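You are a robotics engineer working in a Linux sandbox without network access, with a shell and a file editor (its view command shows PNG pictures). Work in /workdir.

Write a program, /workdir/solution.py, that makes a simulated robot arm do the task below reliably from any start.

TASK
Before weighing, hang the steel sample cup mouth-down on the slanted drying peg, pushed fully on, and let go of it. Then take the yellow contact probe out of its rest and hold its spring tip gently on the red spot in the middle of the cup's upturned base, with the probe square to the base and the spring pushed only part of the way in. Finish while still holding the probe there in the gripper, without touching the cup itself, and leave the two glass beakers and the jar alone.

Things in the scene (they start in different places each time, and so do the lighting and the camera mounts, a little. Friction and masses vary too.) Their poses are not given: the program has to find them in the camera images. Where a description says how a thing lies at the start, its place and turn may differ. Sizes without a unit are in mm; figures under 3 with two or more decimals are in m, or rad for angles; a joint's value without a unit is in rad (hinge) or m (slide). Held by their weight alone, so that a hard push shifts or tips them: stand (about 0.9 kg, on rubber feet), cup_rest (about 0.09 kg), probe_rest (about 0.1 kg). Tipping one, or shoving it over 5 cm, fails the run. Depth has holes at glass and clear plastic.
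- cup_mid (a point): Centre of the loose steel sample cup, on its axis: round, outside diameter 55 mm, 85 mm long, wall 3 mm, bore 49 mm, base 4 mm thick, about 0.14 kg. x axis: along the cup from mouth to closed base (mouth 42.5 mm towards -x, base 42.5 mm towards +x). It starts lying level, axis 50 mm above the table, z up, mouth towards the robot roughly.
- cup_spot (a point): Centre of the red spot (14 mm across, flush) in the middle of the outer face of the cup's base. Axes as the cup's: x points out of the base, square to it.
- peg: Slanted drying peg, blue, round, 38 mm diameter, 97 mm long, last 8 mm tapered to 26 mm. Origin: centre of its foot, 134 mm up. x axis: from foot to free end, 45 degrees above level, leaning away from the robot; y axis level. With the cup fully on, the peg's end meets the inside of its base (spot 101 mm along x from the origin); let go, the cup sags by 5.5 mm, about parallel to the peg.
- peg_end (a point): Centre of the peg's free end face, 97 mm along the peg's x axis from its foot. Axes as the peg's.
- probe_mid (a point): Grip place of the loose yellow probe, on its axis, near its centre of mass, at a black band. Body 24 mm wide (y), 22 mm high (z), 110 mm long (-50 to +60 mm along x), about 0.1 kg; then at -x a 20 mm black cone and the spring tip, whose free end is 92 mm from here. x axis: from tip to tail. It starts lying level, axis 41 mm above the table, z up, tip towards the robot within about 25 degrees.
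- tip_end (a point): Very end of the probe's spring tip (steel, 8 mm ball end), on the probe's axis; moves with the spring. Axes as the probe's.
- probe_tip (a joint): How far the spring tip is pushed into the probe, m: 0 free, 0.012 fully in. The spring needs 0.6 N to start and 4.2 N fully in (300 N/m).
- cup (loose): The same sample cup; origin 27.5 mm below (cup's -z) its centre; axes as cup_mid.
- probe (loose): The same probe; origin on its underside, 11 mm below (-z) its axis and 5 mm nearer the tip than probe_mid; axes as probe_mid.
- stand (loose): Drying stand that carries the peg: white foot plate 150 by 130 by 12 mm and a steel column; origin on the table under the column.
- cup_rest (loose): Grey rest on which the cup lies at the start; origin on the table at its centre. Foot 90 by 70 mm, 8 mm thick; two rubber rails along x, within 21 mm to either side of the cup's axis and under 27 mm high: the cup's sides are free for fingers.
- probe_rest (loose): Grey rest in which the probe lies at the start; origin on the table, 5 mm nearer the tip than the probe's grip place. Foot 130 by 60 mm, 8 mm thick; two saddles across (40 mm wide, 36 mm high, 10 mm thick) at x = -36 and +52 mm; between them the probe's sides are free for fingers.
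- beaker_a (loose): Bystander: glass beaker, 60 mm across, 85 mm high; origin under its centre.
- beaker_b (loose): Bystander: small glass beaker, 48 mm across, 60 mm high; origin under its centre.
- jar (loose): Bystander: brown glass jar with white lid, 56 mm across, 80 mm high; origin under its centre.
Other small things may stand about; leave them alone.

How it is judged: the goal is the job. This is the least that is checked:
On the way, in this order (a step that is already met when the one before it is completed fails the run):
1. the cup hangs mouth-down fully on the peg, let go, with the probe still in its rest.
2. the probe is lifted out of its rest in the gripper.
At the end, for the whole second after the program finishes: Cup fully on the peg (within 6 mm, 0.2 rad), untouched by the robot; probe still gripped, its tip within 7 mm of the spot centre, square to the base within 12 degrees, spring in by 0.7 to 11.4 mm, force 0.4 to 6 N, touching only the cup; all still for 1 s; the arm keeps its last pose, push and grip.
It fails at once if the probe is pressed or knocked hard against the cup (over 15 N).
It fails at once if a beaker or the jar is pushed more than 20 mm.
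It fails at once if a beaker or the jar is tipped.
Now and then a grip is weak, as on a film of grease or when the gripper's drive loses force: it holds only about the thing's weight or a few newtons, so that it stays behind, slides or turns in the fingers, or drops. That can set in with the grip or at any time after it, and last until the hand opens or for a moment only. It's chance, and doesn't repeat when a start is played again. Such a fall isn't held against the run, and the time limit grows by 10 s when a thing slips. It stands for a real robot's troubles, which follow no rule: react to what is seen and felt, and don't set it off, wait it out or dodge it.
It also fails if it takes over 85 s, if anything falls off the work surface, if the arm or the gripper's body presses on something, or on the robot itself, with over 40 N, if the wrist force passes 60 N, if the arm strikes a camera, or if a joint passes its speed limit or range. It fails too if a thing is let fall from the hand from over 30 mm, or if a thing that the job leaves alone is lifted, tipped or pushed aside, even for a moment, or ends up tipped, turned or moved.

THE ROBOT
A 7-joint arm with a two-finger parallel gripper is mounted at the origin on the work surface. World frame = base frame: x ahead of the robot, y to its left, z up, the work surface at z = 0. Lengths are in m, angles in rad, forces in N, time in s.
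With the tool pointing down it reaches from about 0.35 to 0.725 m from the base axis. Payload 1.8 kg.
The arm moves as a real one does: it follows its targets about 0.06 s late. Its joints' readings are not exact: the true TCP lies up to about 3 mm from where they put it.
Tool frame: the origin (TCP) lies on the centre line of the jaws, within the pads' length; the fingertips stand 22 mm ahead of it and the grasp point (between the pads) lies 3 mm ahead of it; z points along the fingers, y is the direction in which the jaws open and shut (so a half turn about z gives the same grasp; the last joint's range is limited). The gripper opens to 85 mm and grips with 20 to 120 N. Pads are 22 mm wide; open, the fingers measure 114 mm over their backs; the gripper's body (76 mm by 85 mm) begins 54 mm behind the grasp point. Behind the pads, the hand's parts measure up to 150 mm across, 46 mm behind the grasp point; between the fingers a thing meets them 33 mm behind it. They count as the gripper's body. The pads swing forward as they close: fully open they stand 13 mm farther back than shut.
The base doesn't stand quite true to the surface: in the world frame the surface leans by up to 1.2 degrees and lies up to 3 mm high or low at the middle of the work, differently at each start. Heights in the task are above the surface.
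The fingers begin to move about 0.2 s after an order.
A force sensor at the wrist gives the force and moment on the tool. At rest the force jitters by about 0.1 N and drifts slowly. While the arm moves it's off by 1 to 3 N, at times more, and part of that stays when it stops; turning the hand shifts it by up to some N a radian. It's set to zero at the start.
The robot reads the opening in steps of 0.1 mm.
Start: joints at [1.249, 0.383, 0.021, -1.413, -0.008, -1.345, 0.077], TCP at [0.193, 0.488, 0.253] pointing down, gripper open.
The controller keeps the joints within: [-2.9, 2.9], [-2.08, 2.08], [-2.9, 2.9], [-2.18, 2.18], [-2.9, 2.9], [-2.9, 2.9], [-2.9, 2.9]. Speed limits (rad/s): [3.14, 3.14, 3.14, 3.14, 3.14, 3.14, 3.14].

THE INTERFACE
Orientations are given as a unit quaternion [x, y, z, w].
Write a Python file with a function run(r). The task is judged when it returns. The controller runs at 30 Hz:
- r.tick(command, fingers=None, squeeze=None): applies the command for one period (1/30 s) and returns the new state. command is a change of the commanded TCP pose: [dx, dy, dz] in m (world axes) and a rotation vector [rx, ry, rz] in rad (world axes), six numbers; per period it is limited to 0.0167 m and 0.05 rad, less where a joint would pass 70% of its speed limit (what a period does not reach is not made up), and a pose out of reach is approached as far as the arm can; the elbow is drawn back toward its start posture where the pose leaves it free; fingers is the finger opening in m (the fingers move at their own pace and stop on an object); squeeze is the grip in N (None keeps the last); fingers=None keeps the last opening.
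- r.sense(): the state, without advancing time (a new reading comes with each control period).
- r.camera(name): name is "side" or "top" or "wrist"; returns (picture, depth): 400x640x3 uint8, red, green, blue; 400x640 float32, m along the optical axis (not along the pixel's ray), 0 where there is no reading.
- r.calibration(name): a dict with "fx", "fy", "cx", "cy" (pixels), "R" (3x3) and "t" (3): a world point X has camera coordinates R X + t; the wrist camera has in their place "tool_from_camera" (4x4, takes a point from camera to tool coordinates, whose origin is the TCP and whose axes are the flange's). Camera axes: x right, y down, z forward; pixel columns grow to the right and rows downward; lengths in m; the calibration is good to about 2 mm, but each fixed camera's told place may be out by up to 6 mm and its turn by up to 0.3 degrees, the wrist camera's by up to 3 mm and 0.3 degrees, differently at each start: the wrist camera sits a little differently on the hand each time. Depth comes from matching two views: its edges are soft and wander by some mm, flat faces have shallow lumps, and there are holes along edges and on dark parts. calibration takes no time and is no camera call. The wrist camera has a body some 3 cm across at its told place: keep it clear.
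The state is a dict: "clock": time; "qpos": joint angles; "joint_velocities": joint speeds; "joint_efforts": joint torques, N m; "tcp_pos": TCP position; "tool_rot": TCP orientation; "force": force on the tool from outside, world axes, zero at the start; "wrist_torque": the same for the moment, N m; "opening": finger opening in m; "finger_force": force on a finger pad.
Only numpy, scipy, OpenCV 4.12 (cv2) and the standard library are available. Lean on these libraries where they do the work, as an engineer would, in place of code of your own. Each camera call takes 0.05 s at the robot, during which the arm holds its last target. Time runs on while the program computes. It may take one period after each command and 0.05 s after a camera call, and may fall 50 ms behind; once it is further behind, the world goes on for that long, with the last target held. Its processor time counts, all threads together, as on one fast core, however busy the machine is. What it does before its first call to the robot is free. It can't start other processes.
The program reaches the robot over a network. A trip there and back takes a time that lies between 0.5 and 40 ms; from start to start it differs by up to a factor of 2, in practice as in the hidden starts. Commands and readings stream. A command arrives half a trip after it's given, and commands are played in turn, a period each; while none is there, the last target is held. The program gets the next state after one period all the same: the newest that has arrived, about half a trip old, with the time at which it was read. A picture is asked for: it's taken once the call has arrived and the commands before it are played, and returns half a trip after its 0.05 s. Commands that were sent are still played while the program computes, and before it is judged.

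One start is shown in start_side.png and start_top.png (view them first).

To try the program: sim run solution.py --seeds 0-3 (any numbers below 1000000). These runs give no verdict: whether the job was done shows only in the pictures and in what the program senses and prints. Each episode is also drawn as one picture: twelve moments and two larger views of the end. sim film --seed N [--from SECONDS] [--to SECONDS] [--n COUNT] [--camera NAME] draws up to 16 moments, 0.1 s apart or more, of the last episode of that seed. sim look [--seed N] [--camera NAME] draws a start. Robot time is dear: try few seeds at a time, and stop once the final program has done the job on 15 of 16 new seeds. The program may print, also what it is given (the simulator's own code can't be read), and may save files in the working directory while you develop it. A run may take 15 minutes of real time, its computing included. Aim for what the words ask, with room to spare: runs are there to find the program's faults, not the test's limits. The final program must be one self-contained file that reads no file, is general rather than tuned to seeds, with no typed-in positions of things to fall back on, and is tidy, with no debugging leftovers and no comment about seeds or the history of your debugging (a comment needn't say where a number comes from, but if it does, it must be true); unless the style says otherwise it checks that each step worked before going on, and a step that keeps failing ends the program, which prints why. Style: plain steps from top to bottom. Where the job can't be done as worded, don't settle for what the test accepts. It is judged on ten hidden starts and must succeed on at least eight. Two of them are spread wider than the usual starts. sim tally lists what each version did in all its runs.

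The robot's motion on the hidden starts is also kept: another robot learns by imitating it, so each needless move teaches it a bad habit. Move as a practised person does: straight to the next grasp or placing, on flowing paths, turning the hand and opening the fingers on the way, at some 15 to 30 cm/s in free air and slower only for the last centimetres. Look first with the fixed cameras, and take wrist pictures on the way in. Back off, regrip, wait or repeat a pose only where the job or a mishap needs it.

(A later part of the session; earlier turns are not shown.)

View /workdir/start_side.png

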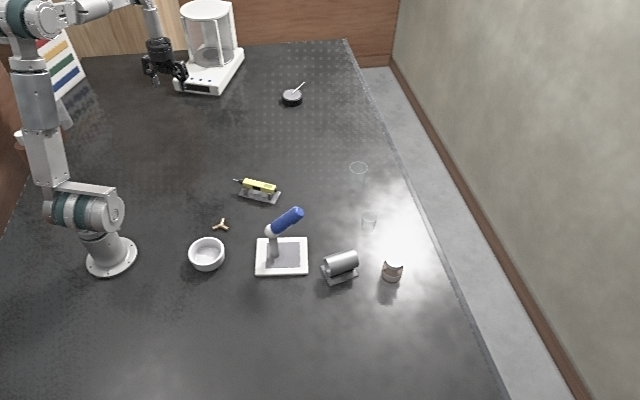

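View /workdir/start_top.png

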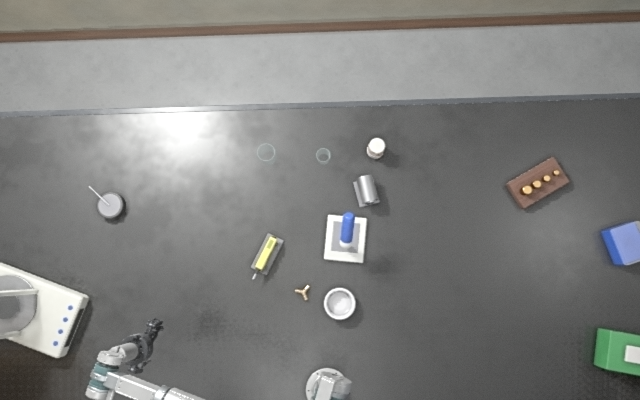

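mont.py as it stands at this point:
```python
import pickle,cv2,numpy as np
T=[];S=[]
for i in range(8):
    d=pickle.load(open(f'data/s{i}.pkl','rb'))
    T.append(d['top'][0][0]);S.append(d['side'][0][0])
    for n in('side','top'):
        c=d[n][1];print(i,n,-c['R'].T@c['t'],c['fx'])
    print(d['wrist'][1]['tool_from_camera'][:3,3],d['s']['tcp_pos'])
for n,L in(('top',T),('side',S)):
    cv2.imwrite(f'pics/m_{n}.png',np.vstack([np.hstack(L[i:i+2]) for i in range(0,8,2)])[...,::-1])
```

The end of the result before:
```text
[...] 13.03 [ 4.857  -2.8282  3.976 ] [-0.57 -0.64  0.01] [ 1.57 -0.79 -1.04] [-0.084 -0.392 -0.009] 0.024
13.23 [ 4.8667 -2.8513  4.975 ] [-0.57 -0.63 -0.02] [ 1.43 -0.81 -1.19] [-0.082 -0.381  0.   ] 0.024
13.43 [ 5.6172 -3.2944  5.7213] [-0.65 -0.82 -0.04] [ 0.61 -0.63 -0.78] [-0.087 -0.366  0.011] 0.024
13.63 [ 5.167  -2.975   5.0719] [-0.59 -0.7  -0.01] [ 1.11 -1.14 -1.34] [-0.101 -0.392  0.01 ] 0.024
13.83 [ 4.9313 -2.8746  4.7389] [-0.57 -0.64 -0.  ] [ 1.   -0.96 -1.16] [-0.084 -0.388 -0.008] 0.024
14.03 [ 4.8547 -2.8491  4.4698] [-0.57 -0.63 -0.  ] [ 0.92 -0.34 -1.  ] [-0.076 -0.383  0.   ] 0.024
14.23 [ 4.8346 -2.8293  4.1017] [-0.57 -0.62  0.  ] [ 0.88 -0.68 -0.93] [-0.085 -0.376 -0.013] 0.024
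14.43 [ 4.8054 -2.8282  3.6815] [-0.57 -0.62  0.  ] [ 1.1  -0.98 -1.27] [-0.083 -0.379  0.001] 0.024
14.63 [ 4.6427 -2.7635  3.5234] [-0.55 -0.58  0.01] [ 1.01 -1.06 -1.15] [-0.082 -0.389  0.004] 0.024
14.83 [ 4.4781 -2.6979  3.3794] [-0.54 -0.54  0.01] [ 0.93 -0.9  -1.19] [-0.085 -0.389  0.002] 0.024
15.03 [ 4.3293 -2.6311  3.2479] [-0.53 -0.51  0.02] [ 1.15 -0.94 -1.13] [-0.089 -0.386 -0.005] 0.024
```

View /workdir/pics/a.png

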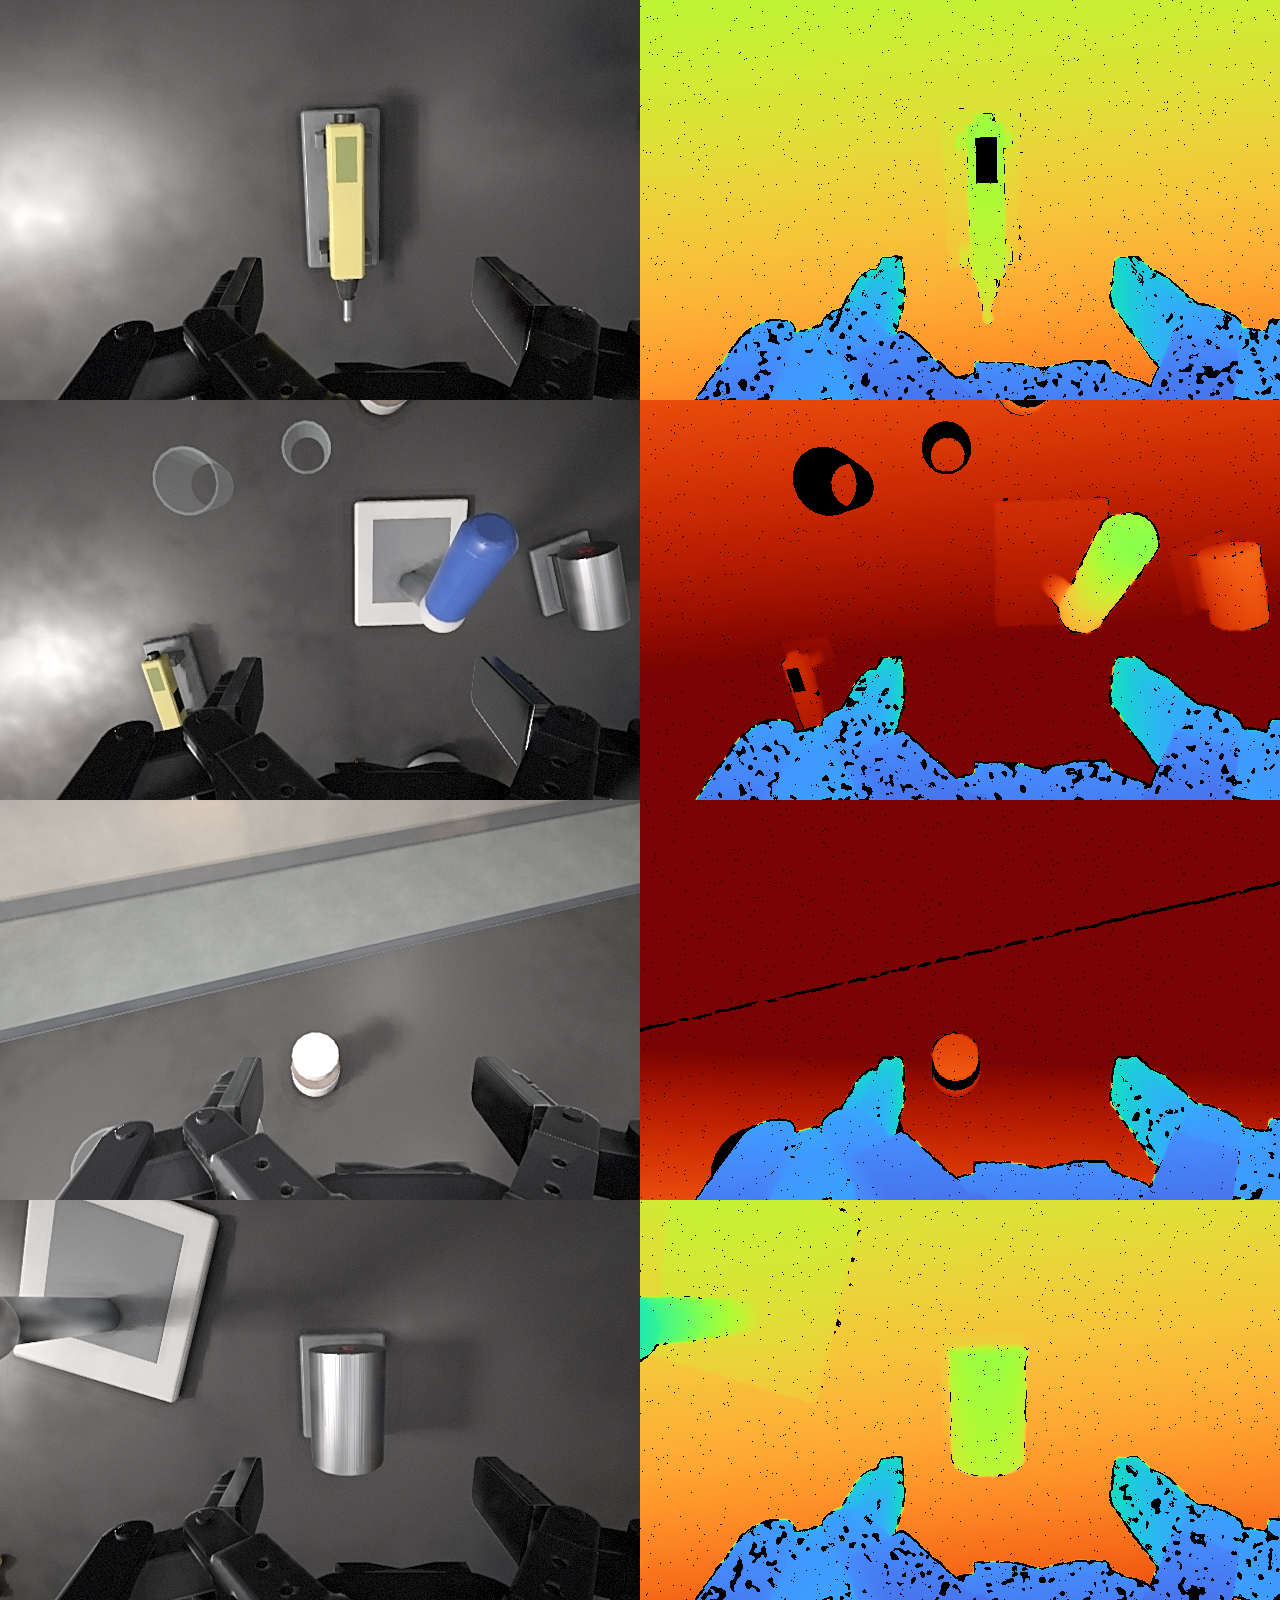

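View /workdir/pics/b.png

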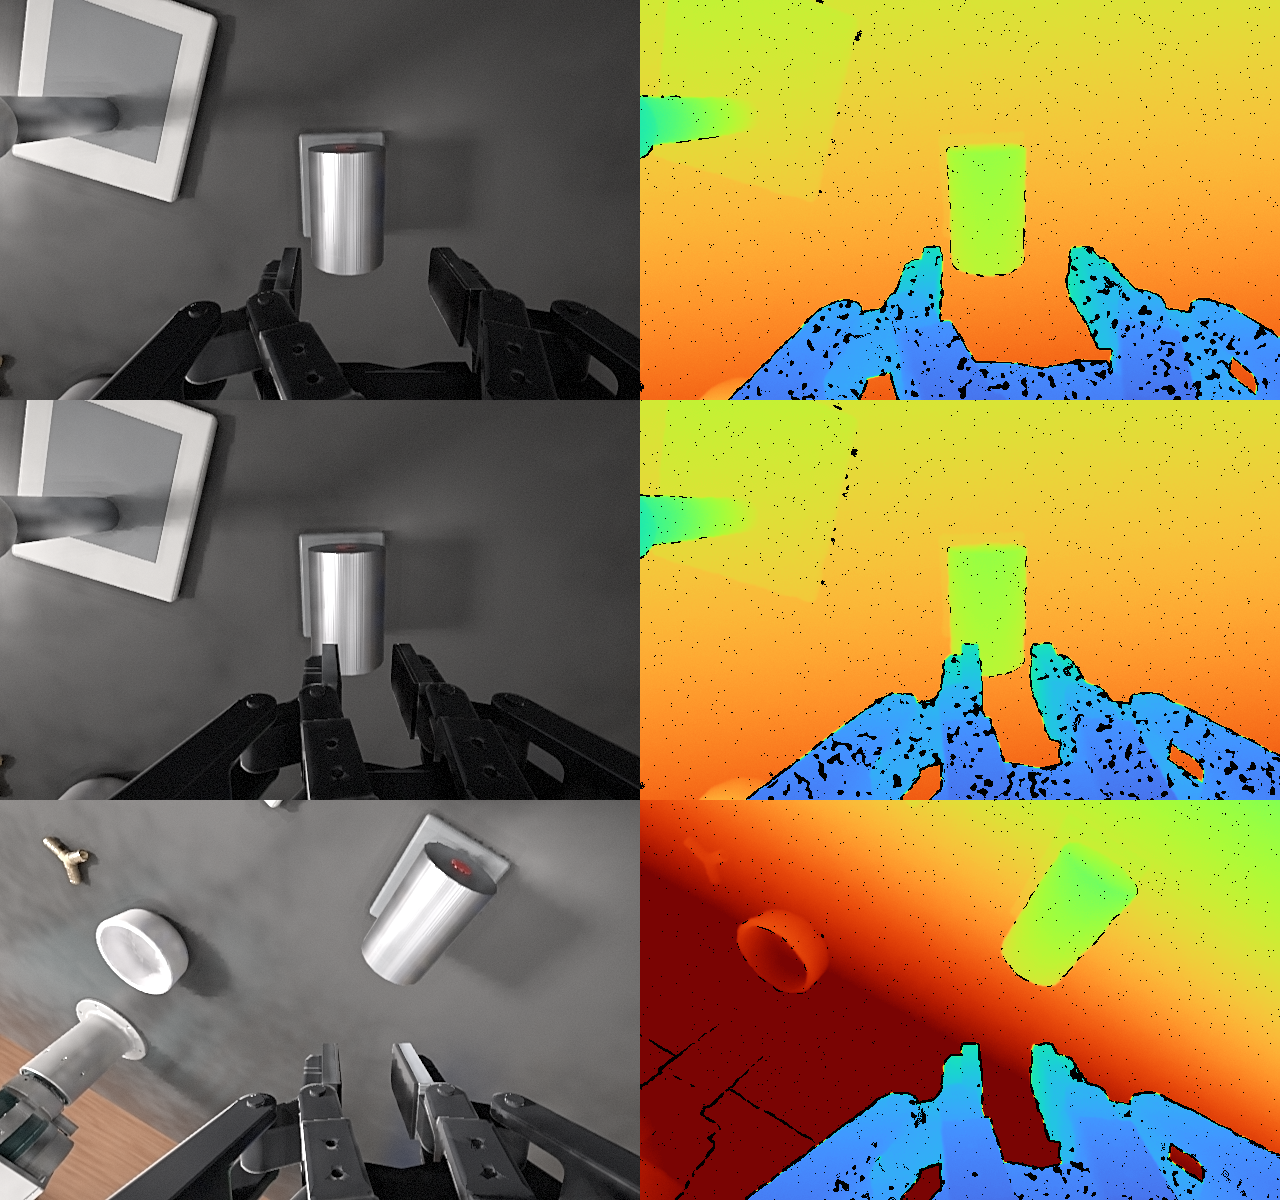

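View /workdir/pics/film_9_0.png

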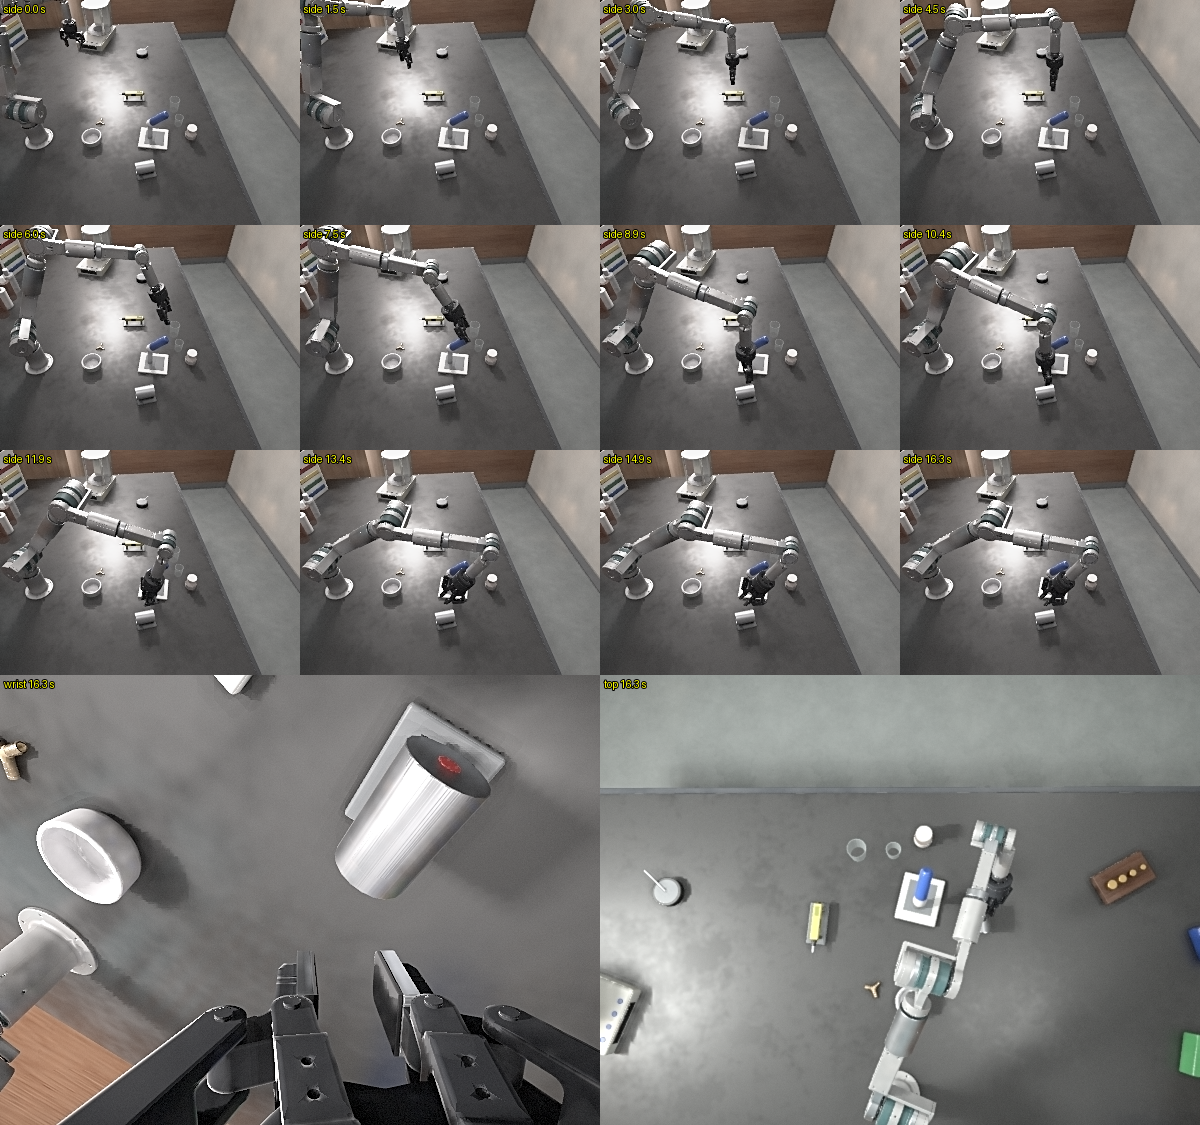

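```bash
cd /workdir; cat > solution.py <<'E'
"""Hang the sample cup on the drying peg, then hold the contact probe on its red spot.

A pose is (x, y, z, yaw, pitch): a place, and the heading and rise of an x axis.
The hand's pose is that of the tool frame with z turned up, so pitch 0 points the
fingers straight down and a positive pitch points them away from the robot.
"""
from collections import deque, namedtuple

import cv2
import numpy as np
from scipy.interpolate import BSpline
from scipy.ndimage import gaussian_filter1d
from scipy.optimize import least_squares
from scipy.spatial.transform import Rotation

# The things (m, rad).
CUP_RADIUS, CUP_HALF, CUP_BASE, CUP_SAG = 0.0275, 0.0425, 0.004, 0.0055
PEG_RADIUS, PEG_LENGTH, PEG_PITCH, PEG_END_HEIGHT = 0.019, 0.097, np.pi / 4, 0.2026
PROBE_TIP, SPRING_START, SPRING_RATE = 0.092, 0.6, 300.0

# The robot.
PERIOD = 1 / 30
SHOULDER = np.array([0.0, 0.0, 0.2136])
UPPER_ARM, FOREARM, HAND = 0.441, 0.367, 0.287
FLIP = np.diag([1.0, -1.0, -1.0])

SPEED, ACCELERATION, TURN_RADIUS = 0.28, 0.8, 0.22
SQUEEZE = 50
HOVER = 0.11
TRIES = 4


class Mishap(Exception):
    """A step went wrong in a way that another try may mend."""


class Failure(Exception):
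    """The job cannot go on."""


# ---------------------------------------------------------------- poses

def axes(pose):
    cy, sy, cp, sp = np.cos(pose[3]), np.sin(pose[3]), np.cos(pose[4]), np.sin(pose[4])
    return np.array([[cy * cp, -sy, -cy * sp], [sy * cp, cy, -sy * sp], [sp, 0.0, cp]])


def local(points, pose):
    return (points - pose[:3]) @ axes(pose)


def shifted(pose, x=0.0, y=0.0, z=0.0):
    """The pose moved along its own axes."""
    return np.r_[pose[:3] + axes(pose) @ (x, y, z), pose[3:]]


def raised(pose, height):
    return pose + (0, 0, height, 0, 0)


def hand_for(thing, held):
    """The hand's pose that puts a thing, lying at `held` in the hand, at the pose `thing`."""
    return shifted(thing - (0, 0, 0, 0, held[4]), *-held[:3])


def wrapped(angle):
    return (angle + np.pi) % (2 * np.pi) - np.pi


def strain(hand):
    """0 for an easy posture, 1 near a folded or stretched elbow or a straight wrist."""
    up = axes(hand)[:, 2]
    wrist = hand[:3] + HAND * up - SHOULDER
    span = np.linalg.norm(wrist)
    sag = np.arccos(np.clip((span**2 + FOREARM**2 - UPPER_ARM**2) / (2 * span * FOREARM), -1, 1))
    forearm = axes([0, 0, 0, np.arctan2(wrist[1], wrist[0]), np.arcsin(wrist[2] / span) - sag])[:, 0]
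    bend = np.arccos(-forearm @ up)
    return max(0.0, (0.46 - span) / 0.07, (span - 0.70) / 0.09, (0.7 - bend) / 0.5)


def eased(hand):
    """The pose with its pitch changed just enough to lie well within reach."""
    options = [hand + (0, 0, 0, 0, change) for change in np.linspace(-0.5, 0.5, 21)]
    return min(options, key=lambda p: max(strain(p), 0.7) + 0.1 * abs(p[4] - hand[4]))


# ---------------------------------------------------------------- moving

def path(poses, zones=()):
    """Hand poses, one a period, from rest to rest along the polygon with its corners rounded.

    Each zone (distance from the end, speed) slows the last stretch down.
    """
    poses = np.array(poses)
    degree = min(2, len(poses) - 1)
    knots = np.r_[[0] * degree, np.linspace(0, 1, len(poses) - degree + 1), [1] * degree]
    curve = BSpline(knots, poses, degree)(np.linspace(0, 1, 600))
    steps = np.diff(curve, axis=0)
    lengths = 1e-9 + np.maximum(np.linalg.norm(steps[:, :3], axis=1),
                                TURN_RADIUS * np.linalg.norm(steps[:, 3:], axis=1))
    along = np.r_[0, np.cumsum(lengths)]
    bend = np.linalg.norm(np.diff(steps[:, :3] / lengths[:, None], axis=0), axis=1) / lengths[1:]
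    limit = np.r_[0, np.minimum(SPEED, np.sqrt(ACCELERATION / (bend + 1e-6))), 0]
    for distance, speed in zones:
        limit = np.where(along[-1] - along < distance, np.minimum(limit, speed), limit)
    ramp = 2 * ACCELERATION * along
    speed = np.sqrt(np.maximum(0, np.minimum(
        np.minimum.accumulate(limit**2 - ramp) + ramp,
        np.minimum.accumulate((limit**2 + ramp)[::-1])[::-1] - ramp)))
    times = np.r_[0, np.cumsum(2 * lengths / (speed[1:] + speed[:-1] + 1e-9))]
    ticks = np.arange(0, times[-1] + 2 * PERIOD, PERIOD)
    samples = np.column_stack([np.interp(ticks, times, column) for column in curve.T])
    return np.vstack([gaussian_filter1d(samples, 1.0, axis=0, mode="nearest")[:-1], poses[-1]])


class Arm:
    """Keeps the pose the hand is sent to, and watches the force and the grip."""

    def __init__(self, r):
        self.r = r
        self.state = r.sense()
        self.pose = self.read_pose(0.0)
        self.sent = deque([self.pose] * 4, maxlen=4)
        self.forces = deque([self.state["force"]] * 12, maxlen=12)
        self.grip_width = None

    def read_pose(self, near_yaw):
        x = Rotation.from_quat(self.state["tool_rot"]).as_matrix()[:, 0]
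        yaw = near_yaw + wrapped(np.arctan2(x[1], x[0]) - near_yaw)
        return np.r_[self.state["tcp_pos"], yaw, np.arcsin(x[2])]

    def force(self, periods=3):
        return np.mean(list(self.forces)[-periods:], axis=0)

    def step(self, pose, fingers=None, trim=True):
        """One period towards `pose`. At low speed, what the arm lags behind is trimmed out."""
        move = pose[:3] - self.pose[:3]
        turn = Rotation.from_matrix(axes(pose) @ axes(self.pose).T).as_rotvec()
        if trim:
            due = self.sent[0]
            pace = np.linalg.norm((pose - due) * (1, 1, 1, TURN_RADIUS, TURN_RADIUS)) / (4 * PERIOD)
            gain = 0.1 / (1 + (pace / 0.05)**2)
            actual = Rotation.from_quat(self.state["tool_rot"]).as_matrix() @ FLIP
            move = move + gain * (due[:3] - self.state["tcp_pos"])
            turn = turn + gain * Rotation.from_matrix(axes(due) @ actual.T).as_rotvec()
        self.state = self.r.tick(np.r_[move, turn], fingers=fingers, squeeze=SQUEEZE)
        self.pose = pose
        self.sent.append(pose)
        self.forces.append(self.state["force"])
        if self.grip_width and self.state["opening"] < self.grip_width - 0.006:
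            self.grip_width = None
            raise Mishap("it slipped out of the fingers")

    def move(self, *poses, zones=(), fingers=None):
        for pose in path([self.pose, *poses], zones):
            self.step(pose, fingers)

    def hold(self, periods, fingers=None):
        for _ in range(periods):
            self.step(self.pose, fingers, trim=False)


# ---------------------------------------------------------------- seeing

View = namedtuple("View", "points valid hsv eye in_hand rays")


def look(arm, name="wrist"):
    """A picture with a world point for each pixel, and for the wrist camera a point in the hand's frame."""
    lens = arm.r.calibration(name)
    before = arm.r.sense()
    picture, depth = arm.r.camera(name)
    after = arm.r.sense()
    rays = np.ones(depth.shape + (3,), np.float32)
    rays[..., 0] = (np.arange(depth.shape[1]) - lens["cx"]) / lens["fx"]
    rays[..., 1] = ((np.arange(depth.shape[0]) - lens["cy"]) / lens["fy"])[:, None]
    seen = rays * depth[..., None]
    in_hand = None
    if name == "wrist":
        mount = lens["tool_from_camera"]
        tool = Rotation.from_quat([before["tool_rot"], after["tool_rot"]]).mean().as_matrix()
        turn = tool @ mount[:3, :3]
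        eye = (before["tcp_pos"] + after["tcp_pos"]) / 2 + tool @ mount[:3, 3]
        in_hand = cv2.transform(seen, FLIP @ mount[:3])
    else:
        turn, eye = lens["R"].T, -lens["R"].T @ lens["t"]
    return View(cv2.transform(seen, np.c_[turn, eye]), depth > 0,
                cv2.cvtColor(picture, cv2.COLOR_RGB2HSV), eye, in_hand, cv2.transform(rays, turn))


def blue(view):
    return cv2.inRange(view.hsv, (100, 80, 25), (125, 255, 255)) > 0


def yellow(view):
    return cv2.inRange(view.hsv, (18, 50, 50), (38, 255, 255)) > 0


def red(view):
    return (cv2.inRange(view.hsv, (0, 80, 30), (8, 255, 255))
            | cv2.inRange(view.hsv, (170, 80, 30), (180, 255, 255))) > 0


def solid(gaps):
    """Signed distance to a body, from how far a point lies outside each of its bounds."""
    return np.linalg.norm(np.maximum(gaps, 0), axis=0) + np.minimum(np.max(gaps, axis=0), 0)


def cup_shape(p):
    return solid([abs(p[:, 0]) - CUP_HALF, np.hypot(p[:, 1], p[:, 2]) - CUP_RADIUS])


def peg_shape(p):
    """The origin is the centre of the free end."""
    radial = np.hypot(p[:, 1], p[:, 2])
    taper = 0.8 * (radial - 0.013) + 0.6 * p[:, 0]
    return np.max([p[:, 0], -PEG_LENGTH - p[:, 0], radial - PEG_RADIUS, taper], axis=0)


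def probe_shape(p):
    return solid([abs(p[:, 0] - 0.005) - 0.055, abs(p[:, 1]) - 0.012, abs(p[:, 2]) - 0.011])


def thinned(points, count):
    return points[::max(1, len(points) // count)].astype(float)


def fit(points, shape, guess, spread, gates=(0.02, 0.005)):
    """The pose near `guess` that lays the shape on the points, and the points that then lie on it."""
    points = thinned(points[np.linalg.norm(points - guess[:3], axis=1) < 0.12], 3000)
    pose = guess
    for gate in gates:
        near = thinned(points[abs(shape(local(points, pose))) < gate], 400)
        if len(near) < 30:
            return guess, near[:0]

        def misfit(p):
            gaps = shape(local(near, p)) / 0.001
            softened = np.sign(gaps) * np.sqrt(np.log1p(gaps**2))
            return np.r_[softened * np.sqrt(100 / len(near)), (p - guess) / spread]

        pose = least_squares(misfit, pose, x_scale=(1, 1, 1, 25, 25), ftol=1e-3, max_nfev=15).x
    return pose, points[abs(shape(local(points, pose))) < 0.0025]
E
cat > t1.py <<'E'
import pickle,time
from solution import *
np.set_printoptions(precision=4,suppress=True,linewidth=160)
d=pickle.load(open('data/ex1.pkl','rb'))
class F:
    def __init__(s,p):s.p=p;s.r=s;s.k=0
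    def calibration(s,n):return d['cal']
    def sense(s):s.k+=1;return s.p[1+s.k]
    def camera(s,n):return s.p[1]
o=d['o'];print(o)
sp=np.array([.02,.02,.01,.3,.05])
for p in d['pics']:
    t=time.time();v=look(F(p));n=p[0];t1=time.time()
    far=v.valid&(v.in_hand[...,2]<-.03)
    if n[:2] in('cu','f5','f2') or n in('peg','peg0'):
        P,i=fit(v.points[far&(v.points[...,2]>.035)],cup_shape,np.r_[o['cup'][0],.05,o['cup'][1],0],sp);print(n,'cup',P,len(i),np.percentile(local(i,P)[:,0],[1,99]),np.std(cup_shape(local(i,P))),red(v).sum())
    if n in('peg','peg0'):
        P,i=fit(v.points[far&blue(v)],peg_shape,shifted(np.r_[o['peg'][0],.169,o['peg'][1],.785],.055),sp);print(n,'peg',P,len(i),np.percentile(local(i,P)[:,0],[1,99]),np.std(peg_shape(local(i,P))))
    if n[:5]=='probe':
        P,i=fit(v.points[far&yellow(v)],probe_shape,np.r_[o['probe'][0],.041,o['probe'][1],0],sp);print(n,'probe',P,len(i),np.percentile(local(i,P),[1,99],axis=0),np.std(probe_shape(local(i,P))))
    T=v.points[far&(abs(v.points[...,2])<.007)][::20]
    pl=np.linalg.lstsq(np.c_[T[:,0]-.55,T[:,1],np.ones(len(T))],T[:,2],rcond=None)[0]
    print('    t %.3f %.3f'%(t1-t,time.time()-t1),'plane',pl)
E
OMP_NUM_THREADS=1 python3 t1.py
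```

```text
{'pl': array([-0.0028,  0.0122,  0.0016]), 'peg': (array([ 0.6198, -0.0809]), np.float64(-0.2641883773647811), array([0.0323, 0.0797])), 'probe': (array([0.5177, 0.2473]), np.float64(-0.12429084071576943), array([0.0209, 0.0961])), 'cup': (array([ 0.5288, -0.257 ]), np.float64(0.08968650502202395), array([0.0445, 0.078 ]))}
probe0 probe [ 0.5152  0.2478  0.048  -0.0934 -0.0008] 4681 [[-0.0487 -0.013  -0.0073]
 [ 0.06    0.0128  0.0126]] 0.0007067422243890358
    t 0.017 0.010 plane [0.0027 0.0117 0.0039]
probe probe [ 0.5151  0.2474  0.0482 -0.0908 -0.0014] 4715 [[-0.0484 -0.0128 -0.0083]
 [ 0.0602  0.0128  0.0125]] 0.0007001597411320798
    t 0.014 0.011 plane [0.0029 0.0115 0.0041]
peg0 cup [ 0.5281 -0.2604  0.0493  0.1141  0.0034] 4861 [-0.0404  0.0436] 0.0007685619789024993 100
peg0 peg [ 0.6509 -0.0906  0.206  -0.2544  0.7908] 5496 [-0.0918  0.0009] 0.0005480207960195267
    t 0.007 0.017 plane [0.0027 0.0111 0.0041]
peg cup [ 0.5276 -0.2608  0.0494  0.1074  0.0051] 4889 [-0.0398  0.0435] 0.0007826744320886503 138
peg peg [ 0.6507 -0.0908  0.2061 -0.2461  0.7883] 5666 [-0.0922  0.001 ] 0.000550512847088857
    t 0.002 0.016 plane [0.0031 0.0111 0.0042]
    t 0.004 0.002 plane [-0.003   0.0105  0.0038]
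cup0 cup [ 0.5267 -0.2623  0.0494  0.1116  0.0005] 3019 [-0.0402  0.0428] 0.0005818514724582241 21
    t 0.003 0.011 plane [0.0006 0.0105 0.0039]
cup cup [ 0.5269 -0.2621  0.0499  0.1124 -0.0004] 3097 [-0.0401  0.0428] 0.0005768246921145805 5
    t 0.002 0.011 plane [0.0006 0.0109 0.0044]
f55 cup [ 0.5272 -0.2621  0.0498  0.1132 -0.0005] 3109 [-0.0408  0.0428] 0.000570334564986176 19
    t 0.005 0.010 plane [0.0007 0.0107 0.0044]
f24 cup [ 0.527  -0.2621  0.0499  0.1074  0.0003] 4326 [-0.0396  0.0428] 0.0005855393227781902 10
    t 0.005 0.011 plane [0.0006 0.0108 0.0044]
cuptilt cup [ 0.529  -0.2632  0.0492  0.1028  0.0003] 3492 [-0.0394  0.0431] 0.0005683300255273543 176
    t 0.003 0.012 plane [-0.0005  0.0099  0.0036]
```

```bash
cd /workdir; cp solution.py base.py; cat > steps.py <<'E'


def heading(points):
    """Centre, heading (away from the robot), length and width of a patch of points seen from above."""
    variances, directions = np.linalg.eigh(np.cov(points[:, :2].T))
    x, y = directions[:, 1] * np.sign(directions[0, 1] or 1)
    width, length = np.sqrt(12 * np.abs(variances))
    return points[:, :2].mean(axis=0), np.arctan2(y, x), length, width


def patches(mask, least):
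    """The mask's connected patches of at least so many pixels, largest first."""
    count, labels, stats, _ = cv2.connectedComponentsWithStats(mask.astype(np.uint8))
    order = sorted(range(1, count), key=lambda i: -stats[i, cv2.CC_STAT_AREA])
    return [labels == i for i in order if stats[i, cv2.CC_STAT_AREA] >= least]


def table_in(view):
    """The table's plane z = a x + b y + c, and each pixel's height above it (NaN outside the arm's reach)."""
    x, y, z = np.moveaxis(view.points, -1, 0)
    reach = np.hypot(x, y)
    inside = view.valid & (x > 0.15) & (reach > 0.25) & (reach < 0.82) & (abs(y) < 0.55)
    floor = thinned(view.points[inside & (abs(z) < 0.04)], 2000)
    terms = np.c_[floor[:, :2], np.ones(len(floor))]
    flat = np.ones(len(floor), bool)
    for tolerance in (0.012, 0.008, 0.006):
        plane = np.linalg.lstsq(terms[flat], floor[flat, 2], rcond=None)[0]
        flat = abs(terms @ plane - floor[:, 2]) < tolerance
    return plane, np.where(inside, z - plane[0] * x - plane[1] * y - plane[2], np.nan)


def find_peg(view, plane, height):
    for patch in patches(blue(view) & (height > 0.1) & (height < 0.25), 80):
        centre, yaw, _, _ = heading(view.points[patch])
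        end = centre + 0.032 * np.array([np.cos(yaw), np.sin(yaw)])
        return np.r_[end, plane @ (*end, 1) + PEG_END_HEIGHT, yaw, PEG_PITCH]


def find_cup(view, height):
    for patch in patches((height > 0.035) & (height < 0.1), 120):
        top = np.percentile(height[patch], 85)
        back = view.points[patch & (height > top - 0.02)]
        centre, yaw, length, width = heading(back)
        if 0.066 < length < 0.1 and 0.033 < width < 0.062 and length > 1.3 * width:
            return np.r_[centre, np.percentile(back[:, 2], 80) - CUP_RADIUS, yaw, 0]


def find_probe(view, height):
    for patch in patches(yellow(view) & (height > 0.008) & (height < 0.1), 60):
        body = view.points[patch]
        centre, yaw, length, width = heading(body)
        if 0.07 < length < 0.14 and width < 0.04:
            return np.r_[centre, np.percentile(body[:, 2], 70) - 0.011, yaw, 0]


def beyond_hand(view):
    return view.valid & (view.in_hand[..., 2] < -0.028)


def between_fingers(view, width):
    x, y, z = np.moveaxis(view.in_hand, -1, 0)
    near = view.valid & (np.hypot(x, z) < 0.08) & (abs(y) < width / 2 + 0.005)
    return near & ((x > 0.045) | ((z < 0.03) & ((abs(x) > 0.018) | (abs(y) < width / 2 - 0.005))))


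Thing = namedtuple("Thing", "name shape colour width gape grip balls")
CUP = Thing("cup", cup_shape, lambda view: ~blue(view), 0.055, 0.085, (0.006, 0, 0.003),
            [(-0.02, 0, 0, 0.036), (0.02, 0, 0, 0.036)])
PROBE = Thing("probe", probe_shape, yellow, 0.024, 0.055, (-0.002, 0, 0.0),
              [(x, 0, 0, 0.016) for x in (-0.078, -0.05, -0.02, 0.02, 0.055)])
HAND_BALLS = [(0, 0.045, -0.005, 0.018), (0, -0.045, -0.005, 0.018), (0, 0.052, 0.043, 0.025),
              (0, -0.052, 0.043, 0.025), (0, 0, 0.09, 0.05), (0, 0, 0.16, 0.05), (0.068, 0.016, 0.122, 0.025)]


def see_held(view, thing, held):
    """Where the thing now lies in the hand."""
    points = view.in_hand[between_fingers(view, thing.width) & thing.colour(view)]
    seen, on = fit(points, thing.shape, held, (0.01, 0.003, 0.01, 0.003, 0.1))
    print("  held", thing.name, (seen - held).round(4), len(on), len(points))
    return seen


def see_spot(view, peg):
    """The pose of the red spot on the hanging cup."""
    guess = shifted(peg, x=CUP_BASE - CUP_HALF, z=-CUP_SAG)
    cup, on = fit(view.points[beyond_hand(view) & ~blue(view)], cup_shape, guess, (0.02, 0.02, 0.02, 0.05, 0.05))
    base = shifted(cup, x=CUP_HALF)
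    mark = red(view) & (np.linalg.norm(view.points - base[:3], axis=-1) < 0.015)
    ray, normal = view.rays[mark].mean(axis=0), axes(base)[:, 0]
    spot = np.r_[view.eye + ray * ((base[:3] - view.eye) @ normal) / (ray @ normal), base[3:]]
    print("  spot", local(base[:3], peg).round(4), local(spot[:3], peg).round(4), (cup - peg)[3:].round(3), len(on), mark.sum())
    return spot


# ---------------------------------------------------------------- steps

def clearance(hands, balls, peg):
    """Least gap between the balls, carried at each of the hand's poses, and the stand with the cup on."""
    balls = np.array(balls)
    centres = np.vstack([hand[:3] + balls[:, :3] @ axes(hand).T for hand in hands])
    foot = shifted(peg, x=-PEG_LENGTH - 0.02)[:3]
    stand = np.vstack([np.linspace(foot, peg[:3], 8), np.linspace(foot * (1, 1, 0), foot, 6)])
    gaps = np.linalg.norm(centres[:, None] - stand, axis=2).min(axis=1)
    return np.min(gaps - np.tile(balls[:, 3], len(hands))) - 0.03


def route(start, goal, peg, load=()):
    """The corners of the lowest way from start to goal that keeps the hand and its load off the stand."""
    balls = HAND_BALLS + list(load)
    needed = min(0.03, clearance([start, goal], balls, peg) - 0.003)
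    for rise in np.arange(0, 0.25, 0.02):
        share = max(0.0, 0.3 - 2 * rise)
        corners = [start + share * (goal - start), goal - share * (goal - start)]
        for corner in corners:
            corner[2] = max(corner[2], min(start[2], goal[2]) + rise)
        if clearance(path([start, *corners, goal])[::3], balls, peg) > needed:
            break
    return [eased(corner) for corner in corners] + [goal]


def load_of(thing, held):
    return [(*shifted(held, *ball[:3])[:3], ball[3]) for ball in thing.balls]


def hold_of(thing, lean):
    """The thing's pose in a hand that grasps it leaning back by `lean`."""
    return shifted(np.array([0, 0, -0.003, 0, lean]), *-np.array(thing.grip))


def best_lean(thing, source, target):
    """The lean of the grasp that leaves the arm at ease both where it takes the thing and where it brings it."""
    def cost(lean):
        grasp, use = hand_for(source, hold_of(thing, lean)), hand_for(target, hold_of(thing, lean))
        return max(0.4, strain(grasp), strain(raised(grasp, 0.05)), strain(use)) + 0.2 * abs(lean - 0.25)
    return min(np.linspace(0, 0.5, 11), key=cost)


def pick(arm, thing, pose, target, peg):
    """Look at the thing from above on the way in, and grip it. Returns its pose in the hand."""
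    held = hold_of(thing, best_lean(thing, pose, target))
    arm.move(*route(arm.pose, eased(raised(hand_for(pose, held), HOVER)), peg), fingers=thing.gape)
    view = look(arm)
    seen, on = fit(view.points[beyond_hand(view) & thing.colour(view) & (view.points[..., 2] > pose[2] - 0.012)],
                   thing.shape, pose, (0.02, 0.02, 0.02, 0.3, 0.05))
    print("  pick", thing.name, seen.round(4), (seen - pose).round(4), len(on), "lean", held[4])
    grasp = hand_for(seen, held)
    way = path([arm.pose, raised(grasp, 0.07), raised(grasp, 0.04), grasp], [(0.015, 0.07)])
    for left, hand in zip(range(len(way), 0, -1), way):
        arm.step(hand, fingers=0.0 if left < 4 else None)
    for _ in range(45):
        opening = arm.state["opening"]
        arm.step(arm.pose, trim=opening > thing.width + 0.008)
        if arm.state["finger_force"] > 5 and opening - arm.state["opening"] < 0.0003:
            break
    if abs(arm.state["opening"] - thing.width) > 0.004:
        raise Mishap(f"the fingers did not close on the {thing.name}")
    arm.grip_width = arm.state["opening"]
    return hand_for_inverse(seen, arm.read_pose(arm.pose[3]))


def hand_for_inverse(thing, hand):
    x, _, z = local(thing[:3], hand)
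    return np.array([x, 0, z, 0, thing[4] - hand[4]])


def carry(arm, goal, peg, load, entry=(), zones=()):
    clear = raised(arm.pose, 0.09)
    arm.move(raised(arm.pose, 0.04), eased(clear), *route(eased(clear), goal, peg, load), *entry, zones=zones)


def hang_cup(arm, cup, peg, probe):
    held = pick(arm, CUP, cup, shifted(peg, x=CUP_BASE - CUP_HALF), peg)
    level = peg * (1, 1, 1, 1, 0)
    ahead, aside, _ = local(cup[:3], level)
    outlook = shifted(level, np.clip(ahead, -0.04, -0.015), np.copysign(0.125, aside), 0.06)
    outlook[4] = (PEG_PITCH / 3) - held[4]
    carry(arm, eased(outlook), peg, load_of(CUP, held))
    view = look(arm)
    held = see_held(view, CUP, held)
    seen, on = fit(view.points[beyond_hand(view) & blue(view)], peg_shape, peg, (0.02, 0.02, 0.01, 0.15, 0.02))
    print("  peg", seen.round(4), (seen - peg).round(4), len(on))
    peg = seen

    def hand_at(out):
        return hand_for(shifted(peg, x=CUP_BASE - CUP_HALF + out, z=-0.001), held)

    way = path([arm.pose, (arm.pose + hand_at(0.2)) / 2, hand_at(0.13), hand_at(0.10), hand_at(-0.008)],
               [(0.105, 0.06), (0.07, 0.09), (0.014, 0.015)])
    axis = axes(peg)[:, 0]
    zero = None
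    for hand in way:
        out = (hand[:3] - hand_at(0)[:3]) @ axis
        arm.step(hand, trim=out > 0.004)
        if out > 0.004 and zero is None or out > 0.004:
            zero = arm.force(6)
        elif (arm.force(2) - zero) @ axis > 2.5:
            break
    print("  pushed to", round(out, 4), (arm.force(2) - zero).round(1))
    arm.grip_width = None
    arm.hold(13, fingers=0.08)
    aside = np.sign(local(probe[:3], level)[1])
    arm.move(raised(arm.pose, 0.05), raised(arm.pose, 0.08), shifted(raised(arm.pose, 0.095), y=0.03 * aside))
    return peg, see_spot(look(arm), peg)


def touch(arm, probe, spot, peg):
    held = pick(arm, PROBE, probe, shifted(spot, x=PROBE_TIP), peg)

    def hand_at(out):
        return hand_for(shifted(spot, x=PROBE_TIP + out), held)

    carry(arm, hand_at(0.05), peg, load_of(PROBE, held), [hand_at(0.018)])
    see_held(look(arm), PROBE, held)
    axis = axes(spot)[:, 0]
    for hand in path([arm.pose, hand_at(-0.006)], [(0.1, 0.04), (0.012, 0.015)]):
        arm.step(hand)
    for _ in range(20):
        arm.step(arm.pose)
    see_held(look(arm), PROBE, held)
    look(arm, "side")


def run(r):
    arm = Arm(r)
    view = look(arm, "top")
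    plane, height = table_in(view)
    peg, cup, probe = find_peg(view, plane, height), find_cup(view, height), find_probe(view, height)
    try:
        peg, spot = hang_cup(arm, cup, peg, probe)
        touch(arm, probe, spot, peg)
    except Mishap as mishap:
        print(mishap)
        arm.hold(20)
        look(arm), look(arm, "top"), look(arm, "side")
E
cat base.py steps.py > solution.py
cat > rec.py <<'E'


import pickle as _pk, time as _tm, traceback as _tb
np.set_printoptions(suppress=True, linewidth=170)
_run = run
class _Rec:
    def __init__(s, r): s.r=r; s.log=[]; s.pics=[]
    def tick(s, c, fingers=None, squeeze=None):
        st=s.r.tick(c, fingers=fingers, squeeze=squeeze); s.log.append((st,np.array(c),fingers)); return st
    def sense(s): return s.r.sense()
    def calibration(s,n): return s.r.calibration(n)
    def camera(s,n):
        a=s.r.sense(); im=s.r.camera(n); s.pics.append((n,im,a,s.r.sense(),s.r.calibration(n))); return im
def run(r):
    w=_Rec(r)
    try: _run(w)
    except Exception: print(_tb.format_exc())
    finally:
        print('end clock', r.sense()['clock'])
        try:
            for _ in range(30): w.tick(np.zeros(6)) if _TAIL else None
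        finally:
            _pk.dump(dict(log=w.log,pics=w.pics), open('data/run_%s.pkl'%_TAG,'wb'))
E
cat > go.sh <<'E'
#!/bin/bash
# usage: go.sh seed... ; runs solution.py with the recorder
for s in "$@"; do
 ( cat solution.py rec.py $EXTRA; echo "_TAG='$s$TAG'; _TAIL=${TAIL:-0}" ) > dev_$s.py
 sim run dev_$s.py --seeds $s > data/out_$s.txt 2>&1; rm dev_$s.py; cat data/out_$s.txt
done
E
chmod +x go.sh
cat > t2.py <<'E'
import pickle
from solution import *
np.set_printoptions(precision=3,suppress=True,linewidth=160)
class F:
    def __init__(s,d):s.d=d;s.r=s
    def calibration(s,n):return s.d[n][1]
    def sense(s):return s.d['s']
    def camera(s,n):return s.d[n][0]
for i in range(8):
  for n in('top','side'):
    v=look(F(pickle.load(open(f'data/s{i}.pkl','rb'))),n);pl,h=table_in(v)
    print(i,n,find_peg(v,pl,h),find_cup(v,h),find_probe(v,h))
E
python3 t2.py && TAIL=1 ./go.sh 0
```

```text
0 top [ 0.652 -0.089  0.201 -0.269  0.785] [ 0.528 -0.257  0.047  0.156  0.   ] [ 0.521  0.247  0.043 -0.084  0.   ]
0 side [ 0.642 -0.1    0.205 -0.175  0.785] [ 0.524 -0.27   0.048  0.143  0.   ] [ 0.521  0.236  0.043 -0.023  0.   ]
1 top [0.508 0.086 0.202 0.194 0.785] [ 0.588 -0.237  0.044  0.368  0.   ] [0.505 0.257 0.036 0.243 0.   ]
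1 side [0.514 0.066 0.199 0.245 0.785] [ 0.595 -0.259  0.043  0.362  0.   ] None
2 top [ 0.598  0.053  0.205 -0.21   0.785] [ 0.591 -0.201  0.047 -0.412  0.   ] [0.548 0.285 0.041 0.035 0.   ]
2 side [ 0.596  0.047  0.202 -0.171  0.785] [ 0.587 -0.203  0.043 -0.303  0.   ] None
3 top [0.673 0.003 0.205 0.014 0.785] [ 0.475 -0.243  0.046 -0.38   0.   ] [ 0.543  0.286  0.035 -0.165  0.   ]
3 side [0.675 0.    0.199 0.13  0.785] [ 0.473 -0.249  0.04  -0.477  0.   ] None
4 top [ 0.61  -0.093  0.198 -0.186  0.785] [ 0.548 -0.307  0.045 -0.226  0.   ] [ 0.601  0.159  0.03  -0.212  0.   ]
4 side [ 0.616 -0.099  0.2   -0.157  0.785] [ 0.55  -0.317  0.045 -0.182  0.   ] None
5 top [ 0.698  0.069  0.203 -0.096  0.785] [ 0.444  0.341  0.053 -0.196  0.   ] [ 0.584 -0.201  0.03  -0.334  0.   ]
5 side [ 0.695  0.063  0.202 -0.055  0.785] [ 0.442  0.333  0.052 -0.18   0.   ] [ 0.579 -0.203  0.036 -0.366  0.   ]
6 top [ 0.569  0.067  0.206 -0.081  0.785] [0.561 0.261 0.053 0.273 0.   ] [ 0.499 -0.186  0.043  0.05   0.   ]
6 side [0.577 0.067 0.205 0.015 0.785] [0.562 0.255 0.048 0.454 0.   ] None
7 top [ 0.6   -0.007  0.201 -0.068  0.785] [ 0.477 -0.279  0.041 -0.26   0.   ] [ 0.585  0.179  0.039 -0.562  0.   ]
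7 side [ 0.596 -0.012  0.202 -0.06   0.785] [ 0.472 -0.284  0.041 -0.223  0.   ] None
seed 0: ran (21.84 s)
  peaks (forces smoothed over 0.04 s; joint_speed as a share of its limit): {'wrist_N': 3.72, 'joint_speed': 0.38}
  printed:
      pick cup [ 0.5275 -0.2619  0.05    0.1117  0.0004] [-0.0012 -0.0051  0.0051  0.0041  0.0004] 3635 lean 0.25
      held cup [ 0.0005 -0.0013 -0.0001  0.0002 -0.0003] 3144 25415
      peg [ 0.6501 -0.0911  0.206  -0.2475  0.7867] [-0.0006 -0.0019  0.0049  0.0167  0.0013] 3947
      pushed to -0.0054 [ 2.4 -0.4  1.3]
      spot [ 0.0038 -0.001  -0.0052] [ 0.0038 -0.001  -0.0052] [ 0.004 -0.003] 3756 279
      pick probe [ 0.5155  0.2472  0.0481 -0.0956 -0.0001] [-0.0058  0.      0.0064 -0.0167 -0.0001] 5253 lean 0.25
      held probe [-0.0003 -0.0018 -0.0002  0.0001  0.0005] 3331 10087
      held probe [-0.0003 -0.0018 -0.0002  0.0002  0.0014] 3306 10018
    end clock 19.525
seed 0 drawn, picture: /workdir/pics/film_10_0.png
1 run
```

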